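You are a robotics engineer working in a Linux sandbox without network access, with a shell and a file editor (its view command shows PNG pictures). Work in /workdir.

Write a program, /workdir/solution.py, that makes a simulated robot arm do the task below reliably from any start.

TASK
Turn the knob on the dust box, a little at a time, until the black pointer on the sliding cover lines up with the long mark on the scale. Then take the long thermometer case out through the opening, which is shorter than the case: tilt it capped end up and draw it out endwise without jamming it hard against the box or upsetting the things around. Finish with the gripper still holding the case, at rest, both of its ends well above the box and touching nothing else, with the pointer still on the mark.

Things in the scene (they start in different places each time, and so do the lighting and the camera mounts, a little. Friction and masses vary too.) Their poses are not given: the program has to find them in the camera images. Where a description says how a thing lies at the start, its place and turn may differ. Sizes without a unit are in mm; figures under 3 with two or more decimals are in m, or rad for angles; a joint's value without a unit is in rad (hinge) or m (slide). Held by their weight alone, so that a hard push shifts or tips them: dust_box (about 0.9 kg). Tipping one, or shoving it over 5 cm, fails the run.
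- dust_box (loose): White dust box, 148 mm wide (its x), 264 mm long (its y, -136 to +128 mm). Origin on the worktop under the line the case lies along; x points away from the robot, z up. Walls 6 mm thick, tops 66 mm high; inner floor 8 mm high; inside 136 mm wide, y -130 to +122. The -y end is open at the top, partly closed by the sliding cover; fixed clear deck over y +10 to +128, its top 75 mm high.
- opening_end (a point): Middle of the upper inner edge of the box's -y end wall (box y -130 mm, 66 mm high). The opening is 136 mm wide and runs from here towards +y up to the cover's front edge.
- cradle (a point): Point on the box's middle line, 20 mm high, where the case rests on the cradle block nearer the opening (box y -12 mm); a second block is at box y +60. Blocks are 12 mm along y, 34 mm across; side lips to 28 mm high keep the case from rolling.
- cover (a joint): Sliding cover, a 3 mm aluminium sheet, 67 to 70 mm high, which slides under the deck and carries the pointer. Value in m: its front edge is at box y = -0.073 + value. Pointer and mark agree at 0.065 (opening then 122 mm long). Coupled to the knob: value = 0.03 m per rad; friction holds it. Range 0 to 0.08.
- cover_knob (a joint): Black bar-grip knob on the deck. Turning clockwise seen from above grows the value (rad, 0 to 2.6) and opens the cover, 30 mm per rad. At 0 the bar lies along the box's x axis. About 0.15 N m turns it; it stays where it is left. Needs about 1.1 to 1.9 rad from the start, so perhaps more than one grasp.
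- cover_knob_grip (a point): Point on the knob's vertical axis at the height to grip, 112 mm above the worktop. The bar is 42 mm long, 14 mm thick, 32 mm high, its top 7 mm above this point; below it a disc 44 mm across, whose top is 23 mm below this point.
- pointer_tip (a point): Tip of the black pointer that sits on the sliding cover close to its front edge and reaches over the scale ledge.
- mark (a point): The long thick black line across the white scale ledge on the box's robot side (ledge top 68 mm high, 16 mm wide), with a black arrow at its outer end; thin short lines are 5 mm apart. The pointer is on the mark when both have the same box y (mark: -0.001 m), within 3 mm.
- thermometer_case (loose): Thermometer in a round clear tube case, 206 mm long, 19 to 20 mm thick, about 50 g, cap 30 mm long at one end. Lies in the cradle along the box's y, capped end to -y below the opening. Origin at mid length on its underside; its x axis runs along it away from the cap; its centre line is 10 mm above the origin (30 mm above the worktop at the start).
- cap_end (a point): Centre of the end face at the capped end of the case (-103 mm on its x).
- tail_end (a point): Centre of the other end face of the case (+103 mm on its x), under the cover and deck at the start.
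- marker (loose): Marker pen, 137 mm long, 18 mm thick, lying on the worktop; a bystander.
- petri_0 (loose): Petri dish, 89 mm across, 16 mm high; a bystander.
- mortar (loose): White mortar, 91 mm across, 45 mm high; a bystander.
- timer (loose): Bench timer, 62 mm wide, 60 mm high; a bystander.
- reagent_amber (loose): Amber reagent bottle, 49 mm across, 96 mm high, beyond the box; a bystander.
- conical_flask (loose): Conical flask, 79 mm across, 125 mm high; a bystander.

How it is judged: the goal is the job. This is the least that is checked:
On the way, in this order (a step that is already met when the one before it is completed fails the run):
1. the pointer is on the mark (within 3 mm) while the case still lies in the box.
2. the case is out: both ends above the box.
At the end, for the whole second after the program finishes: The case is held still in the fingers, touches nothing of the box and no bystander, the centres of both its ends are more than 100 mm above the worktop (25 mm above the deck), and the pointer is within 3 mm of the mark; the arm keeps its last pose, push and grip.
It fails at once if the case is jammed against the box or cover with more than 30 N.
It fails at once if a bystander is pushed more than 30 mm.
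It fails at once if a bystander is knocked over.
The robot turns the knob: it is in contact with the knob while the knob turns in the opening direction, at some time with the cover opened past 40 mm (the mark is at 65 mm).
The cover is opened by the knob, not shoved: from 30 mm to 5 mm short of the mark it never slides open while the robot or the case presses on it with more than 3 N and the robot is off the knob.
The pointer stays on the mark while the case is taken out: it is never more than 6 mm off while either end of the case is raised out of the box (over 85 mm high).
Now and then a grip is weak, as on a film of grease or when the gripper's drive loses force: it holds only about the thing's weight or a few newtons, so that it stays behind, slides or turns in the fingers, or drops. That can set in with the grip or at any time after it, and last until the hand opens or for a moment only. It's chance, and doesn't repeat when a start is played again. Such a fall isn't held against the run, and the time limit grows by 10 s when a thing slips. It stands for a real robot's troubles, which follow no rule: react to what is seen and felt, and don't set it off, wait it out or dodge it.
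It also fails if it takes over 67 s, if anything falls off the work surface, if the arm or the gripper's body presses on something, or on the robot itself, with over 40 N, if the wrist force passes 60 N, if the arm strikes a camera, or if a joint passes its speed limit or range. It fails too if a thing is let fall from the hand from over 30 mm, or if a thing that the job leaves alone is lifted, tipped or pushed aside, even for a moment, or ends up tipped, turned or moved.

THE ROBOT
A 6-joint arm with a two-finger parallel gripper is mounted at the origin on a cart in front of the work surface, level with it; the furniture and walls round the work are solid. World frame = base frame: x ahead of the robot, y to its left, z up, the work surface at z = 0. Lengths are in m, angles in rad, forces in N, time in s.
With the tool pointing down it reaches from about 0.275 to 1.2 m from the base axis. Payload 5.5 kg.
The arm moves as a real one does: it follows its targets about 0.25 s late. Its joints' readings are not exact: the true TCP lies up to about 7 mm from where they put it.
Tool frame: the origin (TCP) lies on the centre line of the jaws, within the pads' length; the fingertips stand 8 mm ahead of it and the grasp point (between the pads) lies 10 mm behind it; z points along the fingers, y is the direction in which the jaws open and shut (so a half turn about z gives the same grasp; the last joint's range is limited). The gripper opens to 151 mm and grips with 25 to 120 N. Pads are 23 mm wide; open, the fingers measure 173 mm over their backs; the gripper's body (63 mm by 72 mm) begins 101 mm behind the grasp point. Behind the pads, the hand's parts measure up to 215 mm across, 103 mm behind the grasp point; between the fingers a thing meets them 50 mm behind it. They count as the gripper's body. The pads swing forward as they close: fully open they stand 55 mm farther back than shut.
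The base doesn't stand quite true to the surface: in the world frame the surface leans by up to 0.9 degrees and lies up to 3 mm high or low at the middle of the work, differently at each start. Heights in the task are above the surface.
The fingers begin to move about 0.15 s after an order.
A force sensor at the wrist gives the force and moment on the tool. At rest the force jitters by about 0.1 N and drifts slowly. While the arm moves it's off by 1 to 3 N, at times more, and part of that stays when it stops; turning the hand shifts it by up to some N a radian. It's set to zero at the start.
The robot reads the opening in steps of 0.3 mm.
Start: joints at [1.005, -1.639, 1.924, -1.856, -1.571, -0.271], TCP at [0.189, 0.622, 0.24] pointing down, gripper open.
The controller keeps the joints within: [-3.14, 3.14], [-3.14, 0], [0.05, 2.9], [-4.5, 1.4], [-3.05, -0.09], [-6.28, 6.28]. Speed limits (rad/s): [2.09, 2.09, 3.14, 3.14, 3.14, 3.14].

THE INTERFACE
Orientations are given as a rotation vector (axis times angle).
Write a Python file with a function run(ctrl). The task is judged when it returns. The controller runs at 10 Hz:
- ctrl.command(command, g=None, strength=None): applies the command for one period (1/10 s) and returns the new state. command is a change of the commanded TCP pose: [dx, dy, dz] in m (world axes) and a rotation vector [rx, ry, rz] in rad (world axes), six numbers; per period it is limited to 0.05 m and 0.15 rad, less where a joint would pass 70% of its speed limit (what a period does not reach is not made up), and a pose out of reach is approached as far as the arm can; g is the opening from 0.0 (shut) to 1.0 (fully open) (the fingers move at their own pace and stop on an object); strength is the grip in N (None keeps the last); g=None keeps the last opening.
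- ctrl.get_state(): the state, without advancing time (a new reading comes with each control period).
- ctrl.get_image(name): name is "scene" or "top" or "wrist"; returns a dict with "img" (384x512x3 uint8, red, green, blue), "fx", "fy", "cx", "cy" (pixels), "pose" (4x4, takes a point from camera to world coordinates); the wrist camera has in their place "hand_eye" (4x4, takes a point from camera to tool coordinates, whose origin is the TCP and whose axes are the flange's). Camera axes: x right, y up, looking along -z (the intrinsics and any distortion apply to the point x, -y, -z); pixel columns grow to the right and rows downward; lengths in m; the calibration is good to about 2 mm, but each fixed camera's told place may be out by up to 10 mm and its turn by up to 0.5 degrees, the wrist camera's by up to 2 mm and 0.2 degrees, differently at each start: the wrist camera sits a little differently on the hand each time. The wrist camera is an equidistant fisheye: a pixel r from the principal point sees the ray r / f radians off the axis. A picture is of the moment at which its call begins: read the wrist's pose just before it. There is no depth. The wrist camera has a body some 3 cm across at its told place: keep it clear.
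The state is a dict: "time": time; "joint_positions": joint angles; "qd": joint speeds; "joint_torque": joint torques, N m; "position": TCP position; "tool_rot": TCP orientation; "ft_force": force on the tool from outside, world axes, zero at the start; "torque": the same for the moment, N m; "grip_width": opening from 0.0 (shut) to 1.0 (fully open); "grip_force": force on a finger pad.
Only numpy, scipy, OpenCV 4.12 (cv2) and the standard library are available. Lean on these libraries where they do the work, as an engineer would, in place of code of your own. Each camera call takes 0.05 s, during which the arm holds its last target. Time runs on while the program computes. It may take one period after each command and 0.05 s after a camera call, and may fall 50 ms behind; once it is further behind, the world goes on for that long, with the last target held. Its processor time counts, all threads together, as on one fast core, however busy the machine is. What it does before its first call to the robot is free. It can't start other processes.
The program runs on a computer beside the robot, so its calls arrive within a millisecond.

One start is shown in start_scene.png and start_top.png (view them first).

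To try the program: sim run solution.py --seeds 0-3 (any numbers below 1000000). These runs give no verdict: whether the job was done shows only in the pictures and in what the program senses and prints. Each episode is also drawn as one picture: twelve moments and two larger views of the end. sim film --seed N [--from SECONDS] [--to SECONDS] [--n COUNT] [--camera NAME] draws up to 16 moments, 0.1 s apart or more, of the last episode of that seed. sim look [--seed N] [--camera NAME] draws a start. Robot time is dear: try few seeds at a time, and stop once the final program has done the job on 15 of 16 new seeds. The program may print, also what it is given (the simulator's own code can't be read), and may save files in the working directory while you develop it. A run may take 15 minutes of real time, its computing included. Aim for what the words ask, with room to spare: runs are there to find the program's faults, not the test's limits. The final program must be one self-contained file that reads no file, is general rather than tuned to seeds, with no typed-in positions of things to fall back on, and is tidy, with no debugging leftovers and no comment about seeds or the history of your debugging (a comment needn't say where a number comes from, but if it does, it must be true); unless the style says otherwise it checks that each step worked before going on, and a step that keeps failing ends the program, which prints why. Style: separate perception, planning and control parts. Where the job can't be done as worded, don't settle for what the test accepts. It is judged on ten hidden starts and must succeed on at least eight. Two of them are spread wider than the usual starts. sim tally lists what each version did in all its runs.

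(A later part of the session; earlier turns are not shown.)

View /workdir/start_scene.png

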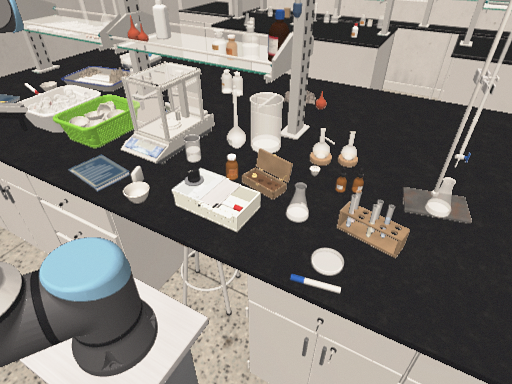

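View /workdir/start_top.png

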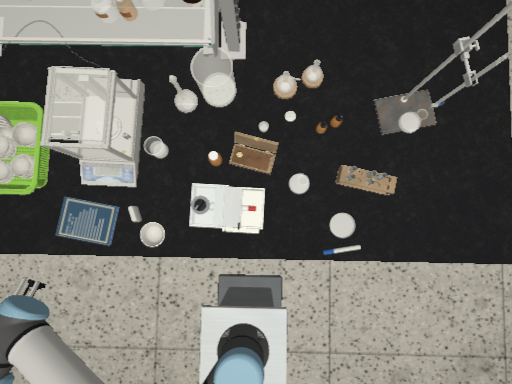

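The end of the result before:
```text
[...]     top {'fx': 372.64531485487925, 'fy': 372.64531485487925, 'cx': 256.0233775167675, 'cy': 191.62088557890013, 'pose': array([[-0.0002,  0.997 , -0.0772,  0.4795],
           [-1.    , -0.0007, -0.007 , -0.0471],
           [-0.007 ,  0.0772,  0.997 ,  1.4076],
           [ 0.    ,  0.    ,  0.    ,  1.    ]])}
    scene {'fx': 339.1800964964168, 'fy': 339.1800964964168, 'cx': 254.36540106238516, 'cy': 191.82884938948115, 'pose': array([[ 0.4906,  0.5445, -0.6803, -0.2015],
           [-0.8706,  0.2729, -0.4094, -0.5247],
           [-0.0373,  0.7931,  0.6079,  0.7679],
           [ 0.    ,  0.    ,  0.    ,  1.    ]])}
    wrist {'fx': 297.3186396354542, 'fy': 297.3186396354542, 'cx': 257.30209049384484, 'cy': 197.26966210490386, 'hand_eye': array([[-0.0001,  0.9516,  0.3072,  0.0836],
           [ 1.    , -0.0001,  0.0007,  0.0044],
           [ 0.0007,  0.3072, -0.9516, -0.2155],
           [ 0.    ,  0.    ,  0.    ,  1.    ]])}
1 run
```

```bash
cd /workdir; cat > p1.py <<'E'
import numpy as np, pickle, cv2, time
from scipy.spatial.transform import Rotation as Rot
def down(az): return Rot.from_euler('z',az)*Rot.from_rotvec([np.pi,0,0])
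def coarse(f):
    res=0.004; xs=np.arange(0.2,0.95,res); ys=np.arange(-0.55,0.55,res)
    X,Y=np.meshgrid(xs,ys); P=np.dstack([X,Y,np.full_like(X,0.07)])
    T=f['pose']; c=(P-T[:3,3])@T[:3,:3]
    u=f['cx']+f['fx']*c[...,0]/-c[...,2]; v=f['cy']+f['fy']*c[...,1]/c[...,2]
    im=cv2.remap(f['img'],u.astype('f4'),v.astype('f4'),cv2.INTER_LINEAR).min(2).astype('f4')
    g=np.arange(-42,43)*res; A,B=np.meshgrid(g,g); best=(-1,)
    for yaw in np.radians(np.arange(-60,61,3)):
        x=A*np.cos(yaw)+B*np.sin(yaw); y=-A*np.sin(yaw)+B*np.cos(yaw)
        t=((abs(x)<.074)&(y>-.136)&(y<.128))|((x>-.09)&(x<0)&(y>-.12)&(y<.015))
        t&=~(np.hypot(x,y-.095)<.025)
        r=cv2.matchTemplate(im,t.astype('f4'),cv2.TM_CCOEFF_NORMED); _,m,_,l=cv2.minMaxLoc(r)
        if m>best[0]: best=(m,xs[l[0]+42],ys[l[1]+42],yaw)
    return best
def run(ctrl):
    np.set_printoptions(precision=4,suppress=True)
    s=ctrl.get_state(); cur=[s['position'].copy(),Rot.from_rotvec(s['tool_rot'])]
    top=ctrl.get_image('top'); b=coarse(top); print(b, ctrl.get_state()['time'])
    Rb=Rot.from_euler('z',b[3]); o=np.array([b[1],b[2],0])
    out=[]
    def go(p,R,T,g=None):
        p0,R0=cur; rv=(R*R0.inv()).as_rotvec(); n=int(T*10); a0=0
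        for i in range(1,n+1):
            a=i/n; a=a*a*(3-2*a); ctrl.command(np.r_[(p-p0)*(a-a0),rv*(a-a0)],g); a0=a
        cur[:]=[p,R]
        for i in range(8):
            s=ctrl.command(np.zeros(6)); print('   ',round(s['time'],2),(s['position']-p)*1e3,s['ft_force'],s['grip_width']) if len(out)<2 else None
        s=ctrl.get_state(); out.append((s,ctrl.get_image('wrist')))
    go(o+Rb.apply([0,0.02,0.19]),Rb*down(-np.pi/2),3.5,1.0)
    go(o+Rb.apply([0,0.06,0.16]),Rb*down(-np.pi/2),1,0.3)
    go(o+Rb.apply([-0.03,0.0,0.16]),Rb*down(0),2,0.3)
    go(o+Rb.apply([0,0.095,0.15]),Rb*down(-0.7),1.5,0.3)
    go(o+Rb.apply([0,0.095,0.15]),Rb*down(-2.17),2,0.1)
    go(o+Rb.apply([0.0,0.0,0.16]),Rb*down(-np.pi),1.5,0.0)
    pickle.dump((b,top,ctrl.get_image('scene'),out),open('data/p1_%d.pkl'%int(b[2]*1000),'wb'))
E
sim run p1.py --seeds 0-1; ls data
```

```text
seed 0: ran (18.0 s)
  peaks (forces smoothed over 0.04 s; joint_speed as a share of its limit): {'wrist_N': 1.0, 'joint_speed': 0.64}
  printed:
    (0.9337102174758911, np.float64(0.5280000000000002), np.float64(-0.0499999999999996), np.float64(-0.3141592653589793)) 0.05
        3.65 [-3.2049  6.4254  0.5818] [-0.5881 -1.4348 -0.9124] 0.9990716180371354
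        3.75 [-1.593   3.2219  0.2623] [-0.3288 -0.9391 -0.7795] 0.9990716180371354
        3.85 [-0.7539  1.5321  0.1455] [-0.0978 -1.2252 -0.0511] 0.9990716180371354
        3.95 [-0.3541  0.7312  0.079 ] [-0.5378 -0.7306 -0.2475] 0.9990716180371354
        4.05 [-0.1643  0.3428  0.0424] [-0.56   -0.6961 -0.158 ] 0.9990716180371354
        4.15 [-0.0797  0.1694  0.0395] [-0.6165 -0.6134 -0.0825] 0.9990716180371354
        4.25 [-0.0332  0.1023  0.0005] [-0.4319 -0.6087 -0.033 ] 0.9990716180371354
        4.35 [-0.0199  0.0516 -0.0014] [-0.4666 -0.7202 -0.2128] 0.9990716180371354
        5.5 [-1.1609 -3.5295  2.7545] [-0.741  -1.2062 -0.3466] 0.29972148541114063
        5.6 [-0.6085 -1.7493  1.362 ] [-0.5513 -0.8752 -0.1524] 0.29972148541114063
        5.7 [-0.3096 -0.8272  0.6576] [-0.4676 -1.1198 -0.1953] 0.29972148541114063
        5.8 [-0.1473 -0.383   0.3089] [-0.2547 -0.9769 -0.214 ] 0.29972148541114063
        5.9 [-0.0665 -0.1761  0.1603] [-0.2783 -1.1506 -0.0908] 0.29972148541114063
        6.0 [-0.0297 -0.0707  0.0792] [-0.0711 -0.9435 -0.1039] 0.29972148541114063
        6.1 [-0.0191 -0.0127  0.0358] [-0.2528 -0.821  -0.1944] 0.29972148541114063
        6.2 [ 0.0081 -0.0024  0.0477] [-0.2606 -0.9291 -0.2129] 0.29972148541114063
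seed 1: ran (18.0 s)
  peaks (forces smoothed over 0.04 s; joint_speed as a share of its limit): {'wrist_N': 0.42, 'joint_speed': 0.39}
  printed:
    (0.8920672535896301, np.float64(0.5320000000000003), np.float64(0.1900000000000006), np.float64(0.2617993877991494)) 0.05
        3.65 [-3.202   4.0412  0.4672] [-0.1784  0.3948 -1.1138] 0.9990716180371354
        3.75 [-1.5922  2.0039  0.2272] [ 0.4761  0.8959 -0.5011] 0.9990716180371354
        3.85 [-0.766   0.9701  0.1107] [-0.3389  1.2521 -0.7717] 0.9990716180371354
        3.95 [-0.3664  0.4528  0.0486] [-0.761   0.8657 -0.5309] 0.9990716180371354
        4.05 [-0.1587  0.1984  0.0422] [-0.7158  1.1859 -0.1083] 0.9990716180371354
        4.15 [-0.08    0.1017  0.0257] [-0.5281  1.026  -0.2027] 0.9990716180371354
        4.25 [-0.0307  0.0225 -0.0024] [-0.6377  0.9585 -0.3331] 0.9990716180371354
        4.35 [-0.0212  0.005  -0.0015] [-0.7965  1.188  -0.0698] 0.9990716180371354
        5.5 [ 0.9623 -3.5976  2.7502] [-0.6211  0.313  -0.0608] 0.29972148541114063
        5.6 [ 0.4469 -1.8017  1.3553] [-0.7094  1.0641 -0.259 ] 0.29972148541114063
        5.7 [ 0.1949 -0.8564  0.6494] [-0.791   0.5648 -0.1054] 0.29972148541114063
        5.8 [ 0.1166 -0.4184  0.3236] [-0.5477  0.4652  0.1572] 0.29972148541114063
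        5.9 [ 0.0449 -0.1751  0.1554] [-0.7273  0.5587  0.135 ] 0.29972148541114063
        6.0 [ 0.0478 -0.0989  0.0917] [-1.0364  0.293   0.2691] 0.29972148541114063
        6.1 [-0.0059 -0.0432  0.0153] [-0.8027  0.5571  0.3358] 0.29972148541114063
        6.2 [ 0.0239 -0.0443  0.0129] [-0.7924  0.6008  0.2842] 0.29972148541114063
seed 0 drawn, picture: /workdir/pics/film_3_0.png
seed 1 drawn, picture: /workdir/pics/film_3_1.png
2 run
p0.pkl
p1_-49.pkl
p1_190.pkl
```

```bash
cd /workdir; python3 -c "
import cv2,numpy as np,pickle
for k in ('-49','190'):
    b,top,sc,out=pickle.load(open(f'data/p1_{k}.pkl','rb'))
    ims=[o[1]['img'][...,::-1] for o in out]
    cv2.imwrite(f'pics/m{k}.png',np.vstack([np.hstack(ims[i:i+3]) for i in (0,3)]))
    cv2.imwrite(f'pics/a{k}.png',cv2.resize(ims[0],None,fx=3,fy=3,interpolation=cv2.INTER_CUBIC))
"
```

View /workdir/pics/m-49.png

View /workdir/pics/m190.png

View /workdir/pics/film_3_0.png

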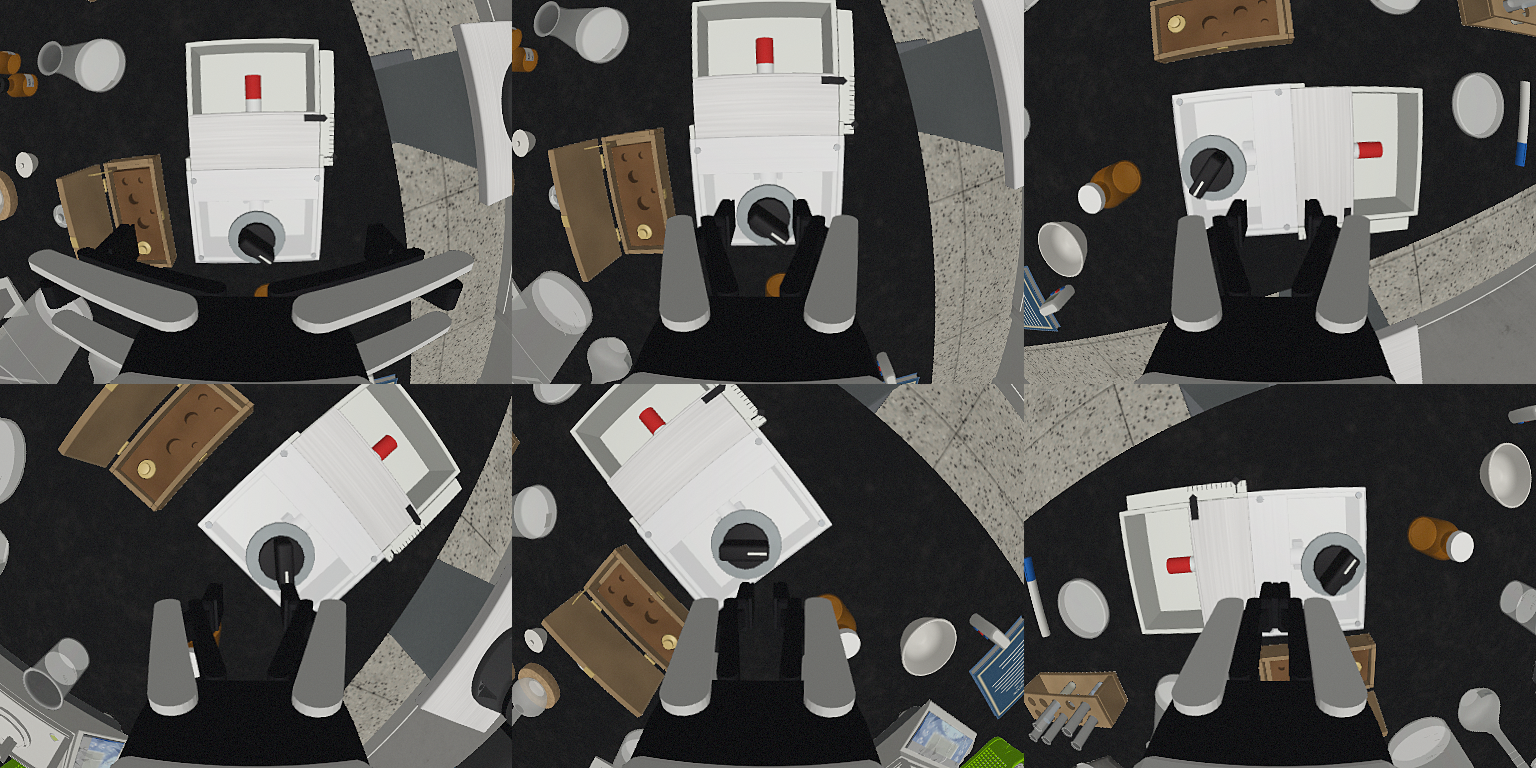

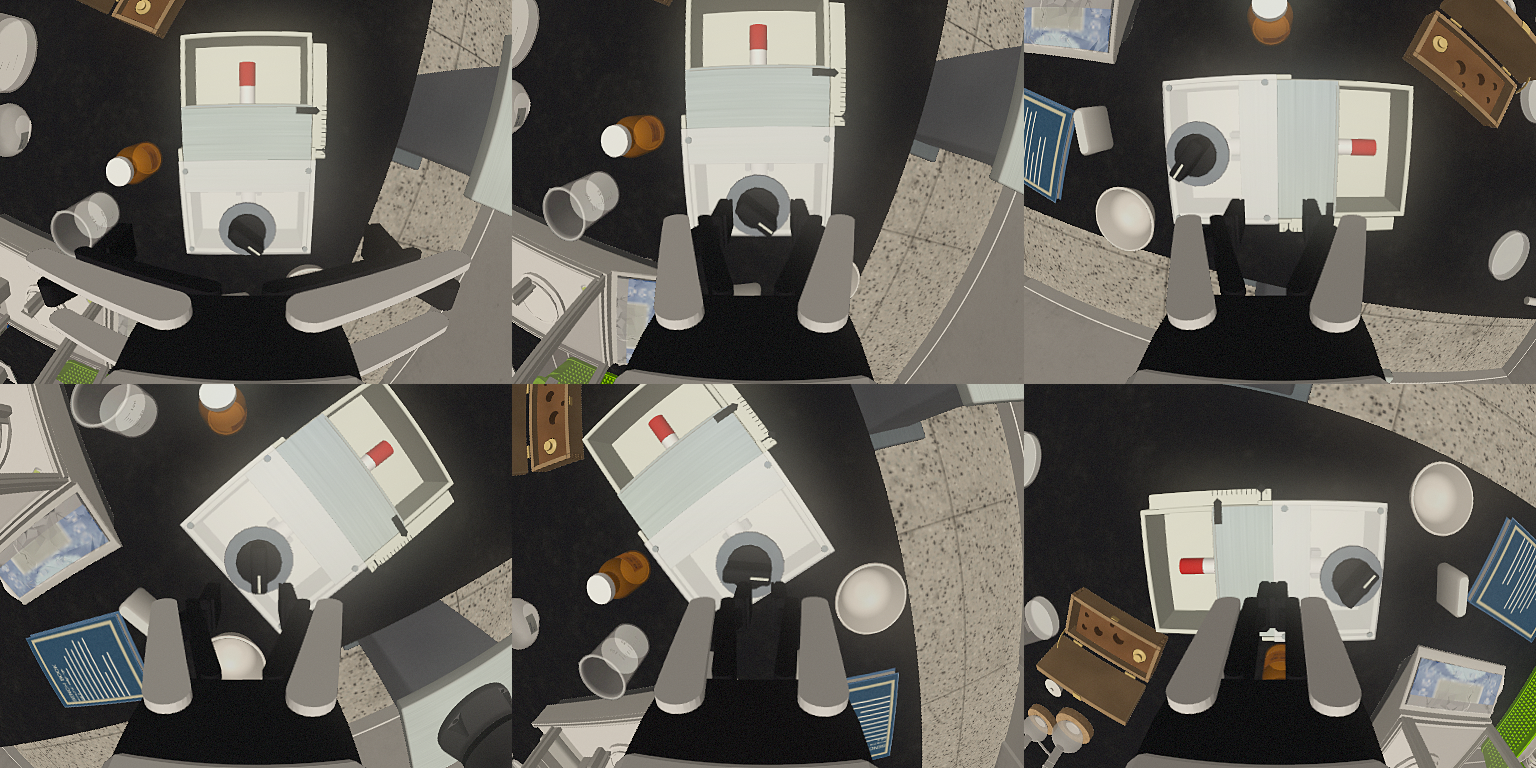

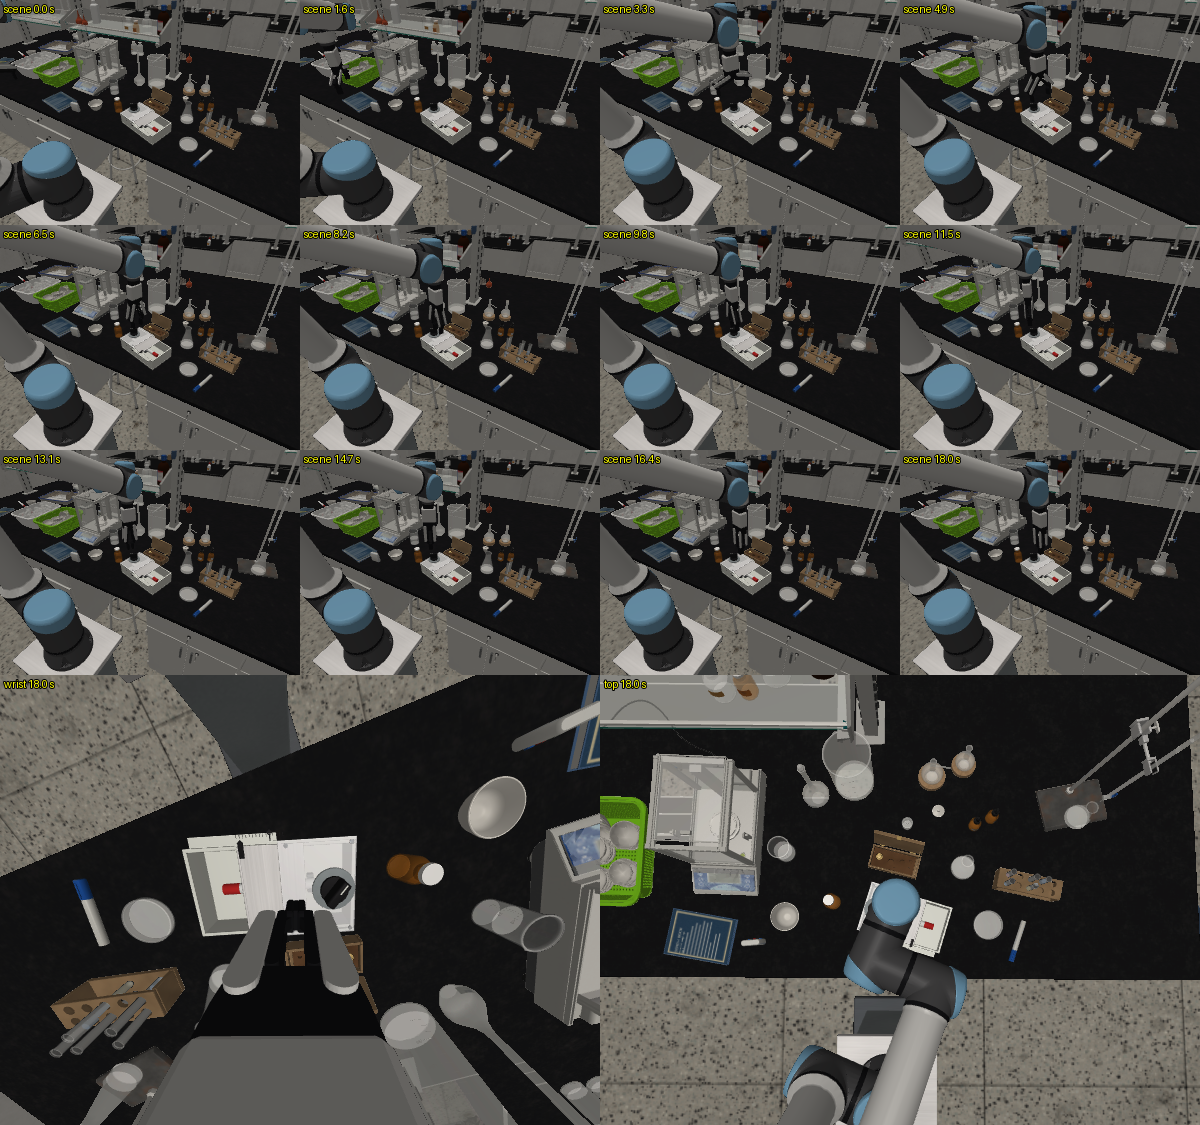

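```bash
cd /workdir; cat > a1.py <<'E'
import cv2,numpy as np,pickle
from scipy.spatial.transform import Rotation as Rot
from scipy.optimize import least_squares
from scipy.ndimage import map_coordinates
np.set_printoptions(precision=2,suppress=True,linewidth=160)
def T_(p,R):
    T=np.eye(4);T[:3,:3]=R.as_matrix();T[:3,3]=p;return T
class V:
    def __init__(s,st,f):
        s.f=f;s.img=f['img'];s.T=T_(st['position'],Rot.from_rotvec(st['tool_rot']))@f['hand_eye']
    def proj(s,P):
        c=(P-s.T[:3,3])@s.T[:3,:3]; x,y,z=c[...,0],-c[...,1],-c[...,2]
        r=np.hypot(x,y)+1e-12;k=np.arctan2(r,z)/r
        return np.stack([s.f['cx']+s.f['fx']*k*x,s.f['cy']+s.f['fy']*k*y],-1)
def W(b,P): return Rot.from_euler('z',b[3]).apply(P.reshape(-1,3)).reshape(P.shape)+b[:3]
E=[((74,-130,66),(74,0,66),(1,0)),((-68,-136,66),(68,-136,66),(0,-1)),((74,20,75),(74,120,75),(1,0)),((-74,25,75),(-74,120,75),(-1,0)),((-68,128,75),(68,128,75),(0,1)),((-90,-110,68),(-90,-20,68),(-1,0))]
P=np.vstack([np.linspace(a,b,25) for a,b,n in E])/1e3;N=np.vstack([np.tile([*n,0],(25,1)) for a,b,n in E]);I=np.repeat(range(len(E)),25)
def fit(v,b):
    g=v.img.min(2).astype('f4')
    for w in (20,8,3,3):
        uv=v.proj(W(b,P));n=v.proj(W(b,P+N*1e-3))-uv;sc=np.linalg.norm(n,axis=1);n/=sc[:,None]
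        t=np.arange(-w-1,w+1.01,.25);S=uv[:,None]+n[:,None]*t[:,None]
        pr=map_coordinates(g,[S[...,1],S[...,0]],order=1,cval=np.nan);d=np.nan_to_num(pr[:,:-8]-pr[:,8:])
        k=d.argmax(1);ok=d.max(1)>80
        wt=np.clip(d-.5*d.max(1,keepdims=True),0,None)*(abs(np.arange(d.shape[1])-k[:,None])<8)
        off=(wt*t[4:-4]).sum(1)/(wt.sum(1)+1e-9);q=uv+n*off[:,None]
        f=lambda b:((q-v.proj(W(b,P)))*n).sum(1)
        b=least_squares(lambda b:f(b)[ok],b,loss='cauchy',f_scale=.5,x_scale=.001).x
    r=f(b)/sc
    print(b*[1e3,1e3,1e3,57.3],ok.sum(),np.array([np.median(r[ok&(I==i)]) if (ok&(I==i)).any() else np.nan for i in range(len(E))]))
    return b
def rect(v,b,xr,yr,z,res):
    Y,X=np.meshgrid(np.arange(yr[0],yr[1],res),np.arange(xr[0],xr[1],res))
    uv=v.proj(W(b,np.dstack([X,Y,X*0+z])/1e3)).astype('f4')
    return cv2.remap(v.img,uv[...,0],uv[...,1],cv2.INTER_CUBIC)[...,::-1]
if __name__=='__main__':
  A=[];B=[]
  for k in ('-49','190'):
    c,top,sc,out=pickle.load(open(f'data/p1_{k}.pkl','rb'));print(c)
    a=[];bb=[]
    for st,f in out:
        v=V(st,f);b=fit(v,np.array([c[1],c[2],0,c[3]]))
        a.append(rect(v,b,(-100,-50),(-80,20),68,.2));bb.append(rect(v,b,(-40,40),(50,130),119,.3))
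    A.append(np.vstack(a));B.append(np.hstack(bb))
  cv2.imwrite('pics/a.png',np.hstack(A));cv2.imwrite('pics/b.png',np.vstack(B))
E
python3 a1.py
```

View /workdir/pics/a.png

View /workdir/pics/b.png

```text
(0.9337102174758911, np.float64(0.5280000000000002), np.float64(-0.0499999999999996), np.float64(-0.3141592653589793))
[528.16 -52.56   8.86 -17.89] 124 [-0.87 -0.16  0.57   nan -0.07  0.14]
[529.01 -51.37   6.62 -18.31] 88 [-0.38 -0.6   0.5  -1.3  -0.12  0.5 ]
[527.87 -51.5    7.27 -17.85] 108 [-0.74 -0.    0.51 -2.72 -0.02  0.04]
[527.99 -51.34   6.61 -18.  ] 114 [-0.75 -0.07  0.85 -1.02 -0.1   0.36]
[528.75 -53.61   5.62 -18.22] 85 [-0.35 -0.19  0.65   nan -0.12  2.55]
[524.65 -52.93   7.71 -16.51] 121 [ 0.   -0.03  3.7   2.77 -0.09 -0.05]
(0.8920672535896301, np.float64(0.5320000000000003), np.float64(0.1900000000000006), np.float64(0.2617993877991494))
[543.25 180.38   4.92  15.33] 148 [-0.09 -0.05  3.52  3.28  0.01 -0.1 ]
[546.08 174.85  18.22  16.5 ] 87 [-4.12   nan -0.03  0.33  0.1  -0.6 ]
[542.58 182.83   4.57  14.15] 116 [-0.75  0.15  0.48 -2.48 -0.03  0.48]
[543.76 182.84   5.16  14.11] 119 [-0.69 -0.32  0.83  1.64 -0.22  0.43]
[543.58 179.3    4.65  14.91] 84 [ 0.06 -0.25  3.24   nan -0.18  0.28]
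[541.83 177.17   4.9   15.11] 96 [-0.07  0.01  3.13   nan  0.02  0.04]
```

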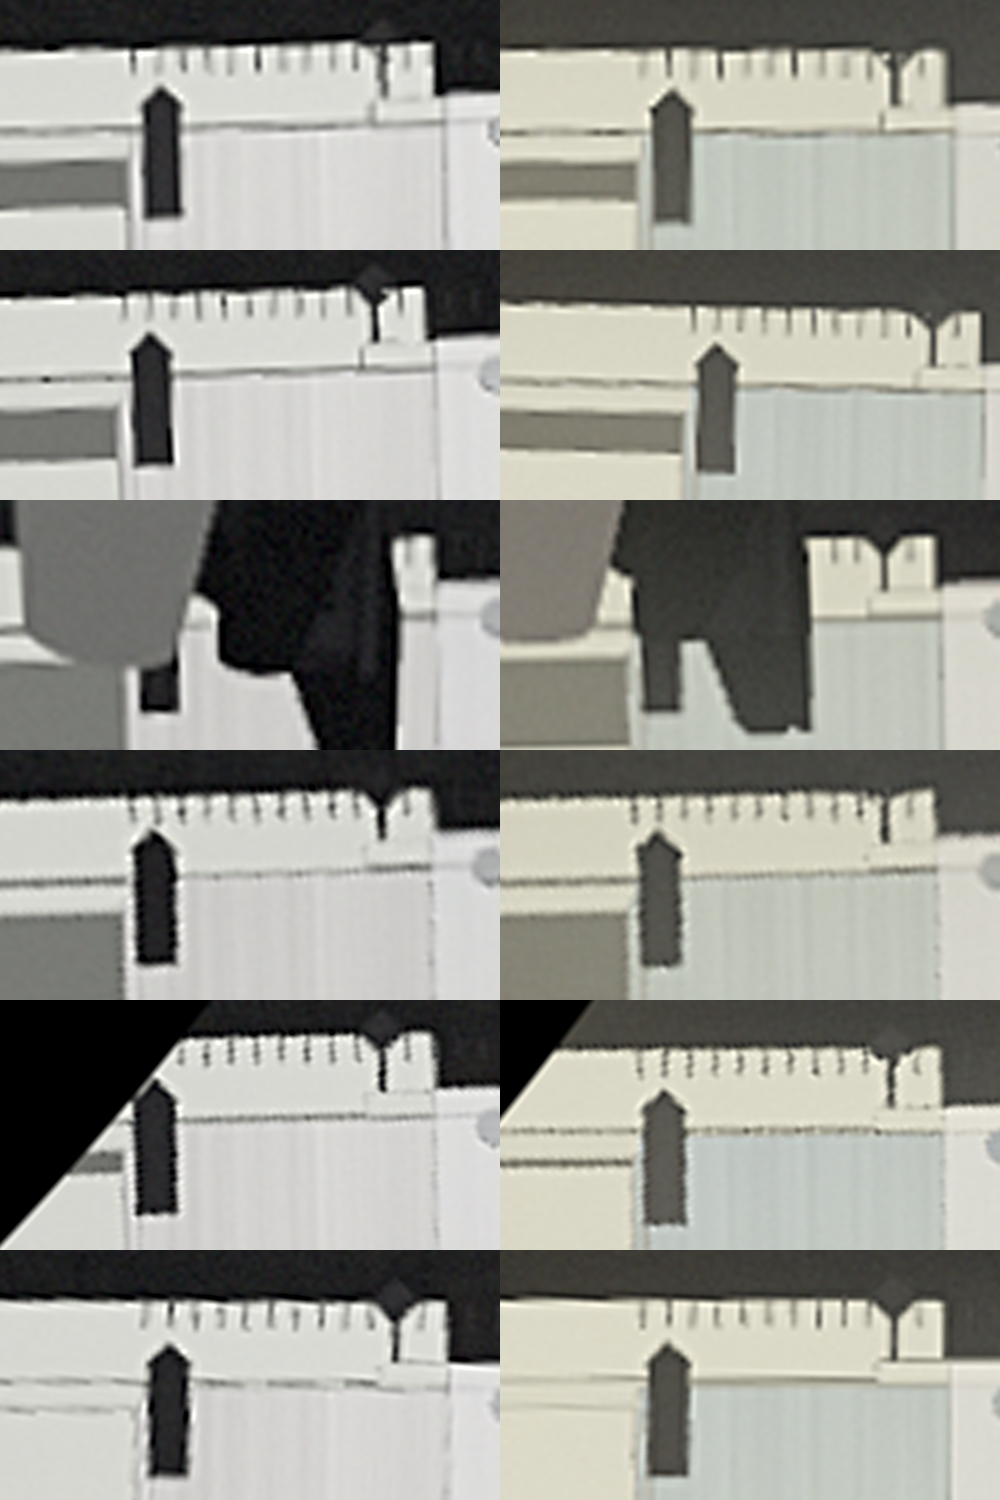

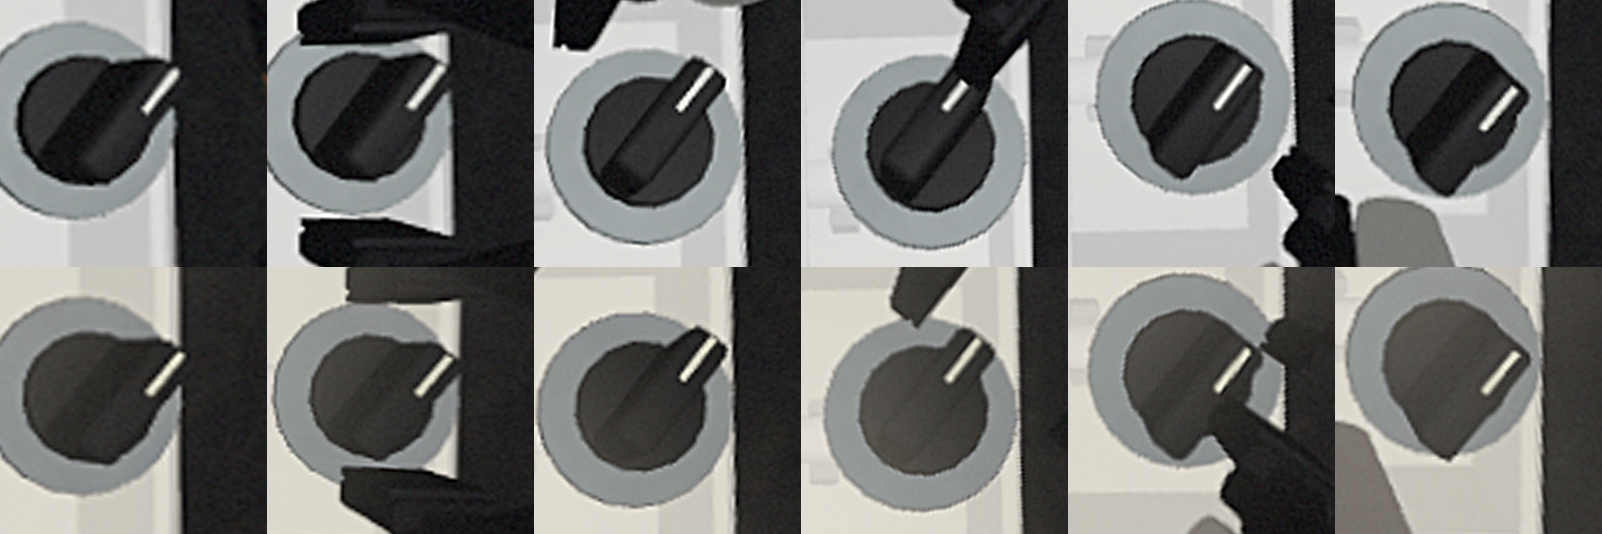

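```bash
cd /workdir; cat > a2.py <<'E'
from a1 import *
E=[((74,-130,66),(74,-10,66),(1,0)),((-68,-136,66),(68,-136,66),(0,-1)),((77,15,75),(77,122,75),(1,0)),((-77,20,75),(-77,122,75),(-1,0)),((-70,128,75),(70,128,75),(0,1)),((-90,-110,68),(-90,-60,68),(-1,0)),((-74,-133,66),(-74,-124,66),(-1,0)),((-88,-120,68),(-78,-120,68),(0,-1)),((-88,8,68),(-81,8,68),(0,1))]
K=[25,25,25,25,25,20,4,4,4]
P=np.vstack([np.linspace(a,b,k) for (a,b,n),k in zip(E,K)])/1e3;N=np.vstack([np.tile([*n,0],(k,1)) for (a,b,n),k in zip(E,K)]);I=np.repeat(range(len(E)),K)
def W6(b,P): return Rot.from_rotvec([b[4],b[5],0]).apply(Rot.from_euler('z',b[3]).apply(P))+b[:3]
def meas(v,Pw,Pn,w,full):
    g=v.img.min(2).astype('f4')
    uv=v.proj(Pw);n=v.proj(Pn)-uv;sc=np.linalg.norm(n,axis=1);n/=sc[:,None]
    t=np.arange(-w-1,w+1.01,.25);S=uv[:,None]+n[:,None]*t[:,None]
    pr=map_coordinates(g,[S[...,1],S[...,0]],order=1,cval=np.nan);d=np.nan_to_num(pr[:,:-8]-pr[:,8:])
    k=d.argmax(1);ok=(d.max(1)>80)&(((v.T[:3,3]-Pw)*(Pn-Pw)).sum(1)<0)&~((uv[:,1]>(265 if full else 195))&(abs(uv[:,0]-252)<110))
    wt=np.clip(d-.3*d.max(1,keepdims=True),0,None)*(abs(np.arange(d.shape[1])-k[:,None])<8)
    off=(wt*t[4:-4]).sum(1)/(wt.sum(1)+1e-9);return uv+n*off[:,None],n,ok
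A=[]
for k,b0 in (('-49',[.527,-.052,.004,-.31,0,0]),('190',[.543,.180,.004,.26,0,0])):
    c,top,sc,out=pickle.load(open(f'data/p1_{k}.pkl','rb'))
    vs=[V(*o) for o in out];T0=[v.T.copy() for v in vs];f0=out[0][1]['fx']
    x=np.r_[b0,np.zeros(6),np.zeros(len(E)-2),0]
    def setx(x):
        for v,T in zip(vs,T0): v.T=T@T_(x[6:9],Rot.from_rotvec(x[9:12])); v.f['fx']=v.f['fy']=f0*(1+x[-1])
        o=np.r_[0,0,x[12:-1]][I][:,None]; return W6(x,P+N*o),W6(x,P+N*(o+1e-3))
    for w in (8,5,3,2):
        Pw,Pn=setx(x);M=[meas(v,Pw,Pn,w,i==0) for i,v in enumerate(vs)]
        def f(x):
            Pw,_=setx(x);return np.r_[np.concatenate([((q-v.proj(Pw))*n).sum(1)[ok] for v,(q,n,ok) in zip(vs,M)]),x[6:9]/.002,x[9:12]/.004,x[-1]/.003]
        x=least_squares(f,x,loss='soft_l1',f_scale=.3,x_scale=.001).x
    print(x*1e3,np.median(abs(f(x))))
    Pw,_=setx(x)
    for v,(q,n,ok) in zip(vs,M):
        r=((q-v.proj(Pw))*n).sum(1);print(np.array([np.median(r[ok&(I==i)]) if (ok&(I==i)).any() else np.nan for i in range(len(E))]))
    def rc(v,xr,yr,z,res):
        Y,X=np.meshgrid(np.arange(yr[0],yr[1],res),np.arange(xr[0],xr[1],res))
        uv=v.proj(W6(x,np.dstack([X,Y,X*0+z]).reshape(-1,3)/1e3)).astype('f4').reshape(*X.shape,2)
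        im=cv2.remap(v.img,uv[...,0],uv[...,1],cv2.INTER_CUBIC)[...,::-1].copy()
        for a in range(xr[0],xr[1],10):
            for b in range(yr[0],yr[1],10): cv2.circle(im,(int((b-yr[0])/res),int((a-xr[0])/res)),1,(0,200,0) if a and b else (255,0,0),-1)
        return im
    A.append(np.vstack([rc(vs[0],(-100,90),(-140,140),68,.35)]+[np.hstack([rc(vs[i],(-40,40),(50,130),z,.4) for i in (0,2,3,5)]) for z in (76,119)]))
    # stripe and pointer heights by triangulation
    for name,xr,yr,zs,pol in (('stripe',(-25,5),(85,115),np.arange(112,126),1),('pointer',(-78,-54),(-58,-36),np.arange(66,80),-1)):
        res=[]
        for z in zs:
            cs=[]
            for i in ((0,2,4,5) if pol>0 else (0,1,3,5)):
                Y,X=np.meshgrid(np.arange(*yr,.2),np.arange(*xr,.2))
                uv=vs[i].proj(W6(x,np.dstack([X,Y,X*0+z]).reshape(-1,3)/1e3)).astype('f4').reshape(*X.shape,2)
                g=cv2.remap(vs[i].img,uv[...,0],uv[...,1],cv2.INTER_LINEAR).min(2)
                if pol<0: m=g<130; cs.append([X[m].max(),Y[m].mean()])
                else:
                    n,l,s,ce=cv2.connectedComponentsWithStats((g>140).astype('u1'))
                    j=min(range(1,n),key=lambda j:np.hypot(X[l==j].mean()+10,Y[l==j].mean()-100));cs.append([X[l==j].mean(),Y[l==j].mean()])
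            res.append((np.std(cs,0).sum(),z,np.mean(cs,0)))
        print(name,min(res,key=lambda r:r[0]))
cv2.imwrite('pics/a.png',np.hstack(A))
E
python3 a2.py
```

View /workdir/pics/a.png

```text
[ 525.79  -52.72    5.55 -291.27    6.15   -5.06   -0.31   -0.16   -0.76    2.44   -3.73   -0.02    1.01    1.69    1.2     0.83    0.57    3.12    1.7
   -0.3 ] 0.08344005911215374
[-0.07  0.02 -0.1   0.04 -0.03  0.04  0.1   0.16  0.07]
[-0.03 -0.65  0.02 -0.04   nan -0.04 -0.03 -0.1  -0.06]
[ 0.08  0.02  0.12   nan  0.06 -0.13  0.06  0.02   nan]
[-0.05 -0.07 -0.01 -0.   -0.01  0.06  0.02 -0.06   nan]
[-0.02  0.01 -0.02 -0.02 -0.03   nan   nan   nan   nan]
[-0.    0.07   nan  0.01 -0.13 -0.05   nan  0.02   nan]
stripe (np.float64(3.1857310570534483), np.int64(123), array([-10.57,  99.81]))
pointer (np.float64(1.6380970064126137), np.int64(70), array([-55.35, -47.33]))
[541.31 179.11   3.39 267.81   0.75   4.79   1.87  -0.51  -0.13   2.31  -1.94   0.09   1.06   1.51   1.17   0.84   0.48   3.14   1.61  -0.41] 0.0803824995074292
[-0.11 -0.05 -0.08 -0.02 -0.    0.03  0.14  0.07 -0.07]
[-0.01   nan -0.02 -0.03   nan -0.05 -0.28 -0.13  0.06]
[ 0.08  0.01  0.05   nan  0.04   nan  0.01 -0.     nan]
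[-0.07 -0.02  0.03  0.08  0.09  0.04  0.05 -0.05   nan]
[-0.01  0.02  0.03 -0.   -0.01 -0.17   nan   nan   nan]
[-0.2   0.04   nan   nan -0.1   0.03   nan  0.07   nan]
stripe (np.float64(4.149749413762771), np.int64(125), array([-11.55,  98.76]))
pointer (np.float64(1.6432466363909983), np.int64(73), array([-55.2 , -46.58]))
```

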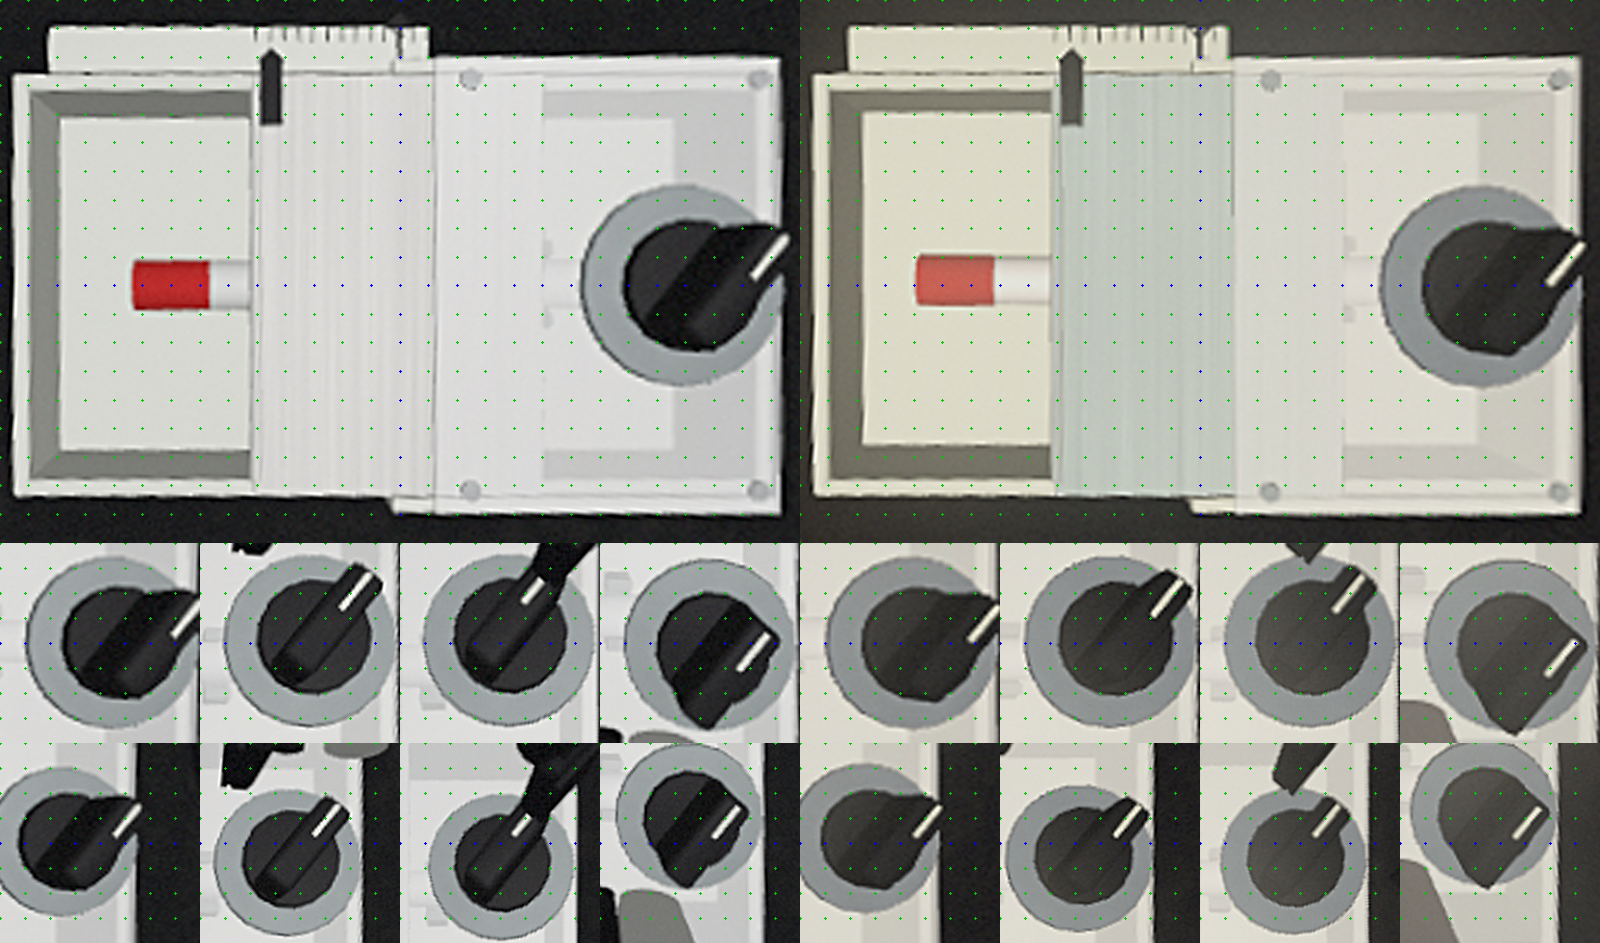

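```bash
cd /workdir; cat > path.py <<'E'
import numpy as np
from scipy.optimize import least_squares
np.set_printoptions(precision=1,suppress=True,linewidth=160)
RECT=np.array([[-136,-130,0,66],[-8,10,67,70],[10,128,67,75],[-18,-6,0,20],[54,66,0,20],[-136,128,0,8],[122,128,0,66]],float)
s=np.linspace(0,206,207)
OUT=np.vstack([np.c_[s,s*0+10],np.c_[s,s*0-10],np.c_[np.zeros(9),np.linspace(-8,8,9)],np.c_[np.zeros(9)+206,np.linspace(-8,8,9)]])
def clr(y,z,th):
    th=np.radians(th);Y=y-OUT[:,0]*np.cos(th)+OUT[:,1]*np.sin(th);Z=z+OUT[:,0]*np.sin(th)+OUT[:,1]*np.cos(th)
    dy=np.maximum(RECT[:,0,None]-Y,Y-RECT[:,1,None]);dz=np.maximum(RECT[:,2,None]-Z,Z-RECT[:,3,None])
    return (np.hypot(np.maximum(dy,0),np.maximum(dz,0))+np.minimum(np.maximum(dy,dz),0)).min(1)
if __name__=='__main__':
  for y in range(110,-50,-8):
    best=max(((clr(y,z,t).min(),z,t) for z in np.arange(20,60,.5) for t in np.arange(0,60,.5) if 30<z+(y+8)*np.tan(np.radians(t))<60 or y<0 and z%2==0 and t%2==0))
    print(y,best,clr(y,*best[1:]))
E
time python3 path.py
cat > a3.py <<'E'
exec(open('a2.py').read().split("A=[]")[0].replace('77','78').replace('-120,68','-122,68').replace(',8,68',',10,68'))
for k,b0 in (('-49',[.526,-.052,.004,-.29,0,0]),('190',[.541,.179,.004,.267,0,0])):
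    c,top,sc,out=pickle.load(open(f'data/p1_{k}.pkl','rb'))
    vs=[V(*o) for o in out];T0=[v.T.copy() for v in vs]
    x=np.r_[b0,np.zeros(6),0]
    def setx(x):
        for v,T in zip(vs,T0): v.T=T@T_(x[6:9],Rot.from_rotvec(x[9:12]))
        return W6(x,P),W6(x,P+N*1e-3)
    for w in (8,5,3,2):
        Pw,Pn=setx(x);M=[meas(v,Pw,Pn,w,i==0) for i,v in enumerate(vs)]
        def f(x):
            Pw,_=setx(x);return np.r_[np.concatenate([((q-v.proj(Pw))*n).sum(1)[ok]-x[-1] for v,(q,n,ok) in zip(vs,M)]),x[6:9]/.002,x[9:12]/.004]
        x=least_squares(f,x,loss='soft_l1',f_scale=.3,x_scale=.001).x
    print(x*1e3,np.median(abs(f(x))))
    Pw,_=setx(x)
    for v,(q,n,ok) in zip(vs,M):
        r=((q-v.proj(Pw))*n).sum(1)-x[-1];print(np.array([np.median(r[ok&(I==i)]) if (ok&(I==i)).any() else np.nan for i in range(len(E))]))
    a=np.linspace(0,2*np.pi,48,endpoint=False);U=np.c_[np.cos(a),np.sin(a),a*0];r=np.array([0,.092,.078,.034])
    for it in range(2):
        MM=[]
        for v in vs:
            uv=v.proj(W6(x,r[:3]+U*r[3]));n=v.proj(W6(x,r[:3]+U*(r[3]+.001)))-uv;n/=np.linalg.norm(n,axis=1)[:,None]
            t=np.arange(-4,4.01,.25);S=uv[:,None]+n[:,None]*t[:,None];pr=map_coordinates(v.img[...,0].astype('f4'),[S[...,1],S[...,0]],order=1);d=pr[:,8:]-pr[:,:-8]
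            wt=np.clip(d-.5*d.max(1,keepdims=True),0,None);MM.append((uv+n*((wt*t[4:-4]).sum(1)/(wt.sum(1)+1e-9))[:,None],n,(d.max(1)>20)&(d.max(1)<90)&(uv[:,1]<195)))
        r=least_squares(lambda r:np.concatenate([((q-v.proj(W6(x,r[:3]+U*r[3])))*n).sum(1)[ok] for v,(q,n,ok) in zip(vs,MM)]),r,loss='cauchy',f_scale=.3,x_scale=.001).x
    print('ring',r*1e3)
    # cap
    D=U[::2,:2];H=[]
    for v in vs:
        im=v.img.astype('f4');red=im[...,0]-im[...,1]-1.5*abs(im[...,1]-im[...,2])
        n,l,s,ce=cv2.connectedComponentsWithStats((red>45).astype('u1'));j=1+s[1:,4].argmax();x0,y0,w,h=s[j,:4]
        lev=np.median(red[l==j]);cr=cv2.resize(red[y0-3:y0+h+3,x0-3:x0+w+3],None,fx=4,fy=4);yy,xx=np.nonzero(cr>lev/2)
        H.append((np.c_[(xx+.5)/4-.5+x0-3,(yy+.5)/4-.5+y0-3]@D.T).max(0))
    def g(p,idx):
        ax=np.array([np.sin(p[3])*np.cos(p[4]),np.cos(p[3])*np.cos(p[4]),-np.sin(p[4])]);o=[]
        for i in idx:
            v=vs[i];c=W6(x,p[None,:3])[0];A=W6(x,(p[:3]+ax)[None])[0]-c
            e2=np.cross(A,v.T[:3,3]-c);e2/=np.linalg.norm(e2);e1=np.cross(e2,A)
            b=np.linspace(-1.5,1.5,15)
            pts=np.vstack([c-A*p[6]/2+p[5]*(np.outer(np.cos(a),e1)+np.outer(np.sin(a),e2)),c+A*p[6]/2+p[5]*(np.outer(np.cos(b),e1)+np.outer(np.sin(b),e2))])
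            o.append((v.proj(pts)@D.T).max(0)-H[i])
        return np.concatenate(o)
    p=least_squares(g,[0,-.088,.03,0,0,.01,.03],args=(range(6),),x_scale=.001).x;print('cap',p*1e3,g(p,range(6)).std())
    for idx in ([0],[1],[2],[5],[0,2],[0,5],[2,5],[1,4]):
        q=least_squares(lambda q:g(np.r_[q,p[5:]],idx),p[:5],x_scale=.001).x;print(idx,q*[1e3,1e3,1e3,57.3,57.3])
E
python3 a3.py
```

```text
110 (np.float64(12.0), np.float64(45.0), np.float64(0.0)) [34. 12. 12. 15. 15. 27. 12.]
102 (np.float64(13.5), np.float64(43.5), np.float64(0.0)) [26.  13.5 13.5 13.5 13.5 25.5 20. ]
94 (np.float64(13.5), np.float64(43.5), np.float64(0.0)) [18.  13.5 13.5 13.5 13.5 25.5 28. ]
86 (np.float64(10.0), np.float64(47.0), np.float64(0.0)) [10. 10. 10. 17. 17. 29. 36.]
78 (np.float64(4.80098598967332), np.float64(32.5), np.float64(12.5)) [ 4.9  5.1  9.  20.4  4.8 14.7 41.8]
70 (np.float64(4.132622126646606), np.float64(34.5), np.float64(13.0)) [ 4.3  4.1  8.2 21.2  5.  16.8 49.8]
62 (np.float64(4.678538985167948), np.float64(35.0), np.float64(13.5)) [ 4.7  4.8  9.  20.5  5.3 17.3 57.7]
54 (np.float64(5.457291807516304), np.float64(35.0), np.float64(14.5)) [ 6.1  5.5 10.  19.5  5.9 17.3 65.5]
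46 (np.float64(9.809392154649878), np.float64(28.0), np.float64(18.5)) [ 9.8  9.9 15.6 14.1 10.2 10.5 72.8]
38 (np.float64(10.731150424271837), np.float64(28.5), np.float64(19.5)) [10.7 10.9 16.9 12.7 17.9 11.1 80.7]
30 (np.float64(11.512569134530548), np.float64(29.5), np.float64(20.5)) [11.8 11.8 18.1 11.5 25.8 12.1 88.5]
22 (np.float64(11.51519612170284), np.float64(32.5), np.float64(20.5)) [11.9 11.8 18.1 11.5 34.4 15.1 96.5]
14 (np.float64(11.526608567467207), np.float64(35.5), np.float64(20.5)) [ 11.9  11.8  18.1  11.5  42.9  18.1 104.5]
6 (np.float64(11.579523038164377), np.float64(38.5), np.float64(21.0)) [ 13.1  11.6  18.   11.6  51.4  21.2 112.4]
-2 (np.float64(11.792473383741395), np.float64(41.5), np.float64(20.5)) [ 11.9  11.8  18.2  12.1  60.   24.1 120.5]
-10 (np.float64(13.294951465475599), np.float64(42.5), np.float64(23.0)) [ 15.3  13.3  22.2  13.3  67.7  25.3 128.1]
-18 (np.float64(15.636956632358231), np.float64(42.5), np.float64(36.5)) [ 37.7  15.6  27.5  15.6  72.8  26.5 134.1]
-26 (np.float64(20.68550889555506), np.float64(40.0), np.float64(52.0)) [ 55.9  20.8  35.   20.7  76.7  25.8 140.1]
-34 (np.float64(26.148197287834403), np.float64(42.0), np.float64(40.0)) [ 33.3  26.1  41.4  26.4  86.8  26.3 149.6]
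-42 (np.float64(30.700807357667955), np.float64(44.0), np.float64(58.0)) [ 53.   31.   47.   33.1  92.3  30.7 155.5]
[ 525.36  -51.81    6.75 -291.48    8.73   -1.37   -0.36   -0.23   -0.38    1.69   -3.95   -0.86  156.93] 0.11989244736602725
[-0.09  0.06 -0.15 -0.08  0.    0.09  0.01  1.08 -0.89]
[-0.06 -0.57  0.   -0.17   nan  0.   -0.14  0.67 -0.99]
[ 0.02  0.11  0.09   nan  0.06 -0.11 -0.02  0.82   nan]
[-0.1  -0.29 -0.03 -0.15  0.35  0.03 -0.12  0.29   nan]
[-0.05 -0.15 -0.07 -0.04  0.26   nan   nan   nan   nan]
[ 0.09  0.12   nan   nan -0.1   0.05   nan  0.77   nan]
ring [ 0.07 92.36 78.49 34.02]
cap [  0.46 -82.78  31.82  -5.57 -61.02   9.01  27.76] 0.23122790470986934
[0] [  0.48 -82.84  31.63  -0.86  -2.73]
[1] [  0.47 -81.71  36.2    0.46  -4.3 ]
[2] [ -0.   -84.19  28.4   -0.48  -1.93]
[5] [ -0.09 -82.08  34.01  -0.69  -2.7 ]
[0, 2] [  0.53 -82.84  31.88  -0.43  -4.35]
[0, 5] [  0.44 -82.86  31.9   -0.65  -1.64]
[2, 5] [  0.52 -83.07  31.44  -0.44  -2.25]
[1, 4] [  0.42 -82.63  32.07  -0.14  -1.63]
[540.45 179.58   4.41 267.87   1.85  11.95   1.74  -0.38  -0.11   1.48  -2.3   -0.31  76.39] 0.13446623842539088
[-0.1  -0.08 -0.08 -0.15 -0.09  0.18  0.08  0.9  -0.94]
[-0.01   nan -0.08 -0.22   nan  0.08 -0.26  0.6  -0.78]
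[ 0.05  0.11  0.03   nan  0.01   nan -0.08  0.78   nan]
[-0.06 -0.18  0.04 -0.29  0.44 -0.   -0.14  0.48   nan]
[-0.02 -0.16 -0.1   0.01  0.19  0.13   nan   nan   nan]
[-0.02  0.12   nan   nan -0.09   nan   nan  0.76   nan]
ring [-0.01 92.75 77.21 33.98]
cap [ -0.05 -89.71  31.37   3.93 -41.52   8.97  27.84] 0.19520743237175525
[0] [ -0.17 -89.78  31.11  -0.1   -1.56]
[1] [ -0.3  -88.84  34.53   0.16  -0.62]
[2] [ -0.28 -90.86  28.4    0.17   1.09]
[5] [ -0.55 -88.98  33.6    0.09  -1.9 ]
[0, 2] [ -0.06 -89.92  30.89   0.13  -1.69]
[0, 5] [ -0.14 -89.67  31.89  -0.01  -0.25]
[2, 5] [  0.09 -89.88  31.24   0.4   -0.9 ]
[1, 4] [ -0.21 -89.28  32.29   0.06  -2.88]

real	0m14.101s
user	0m14.332s
sys	0m0.240s
```

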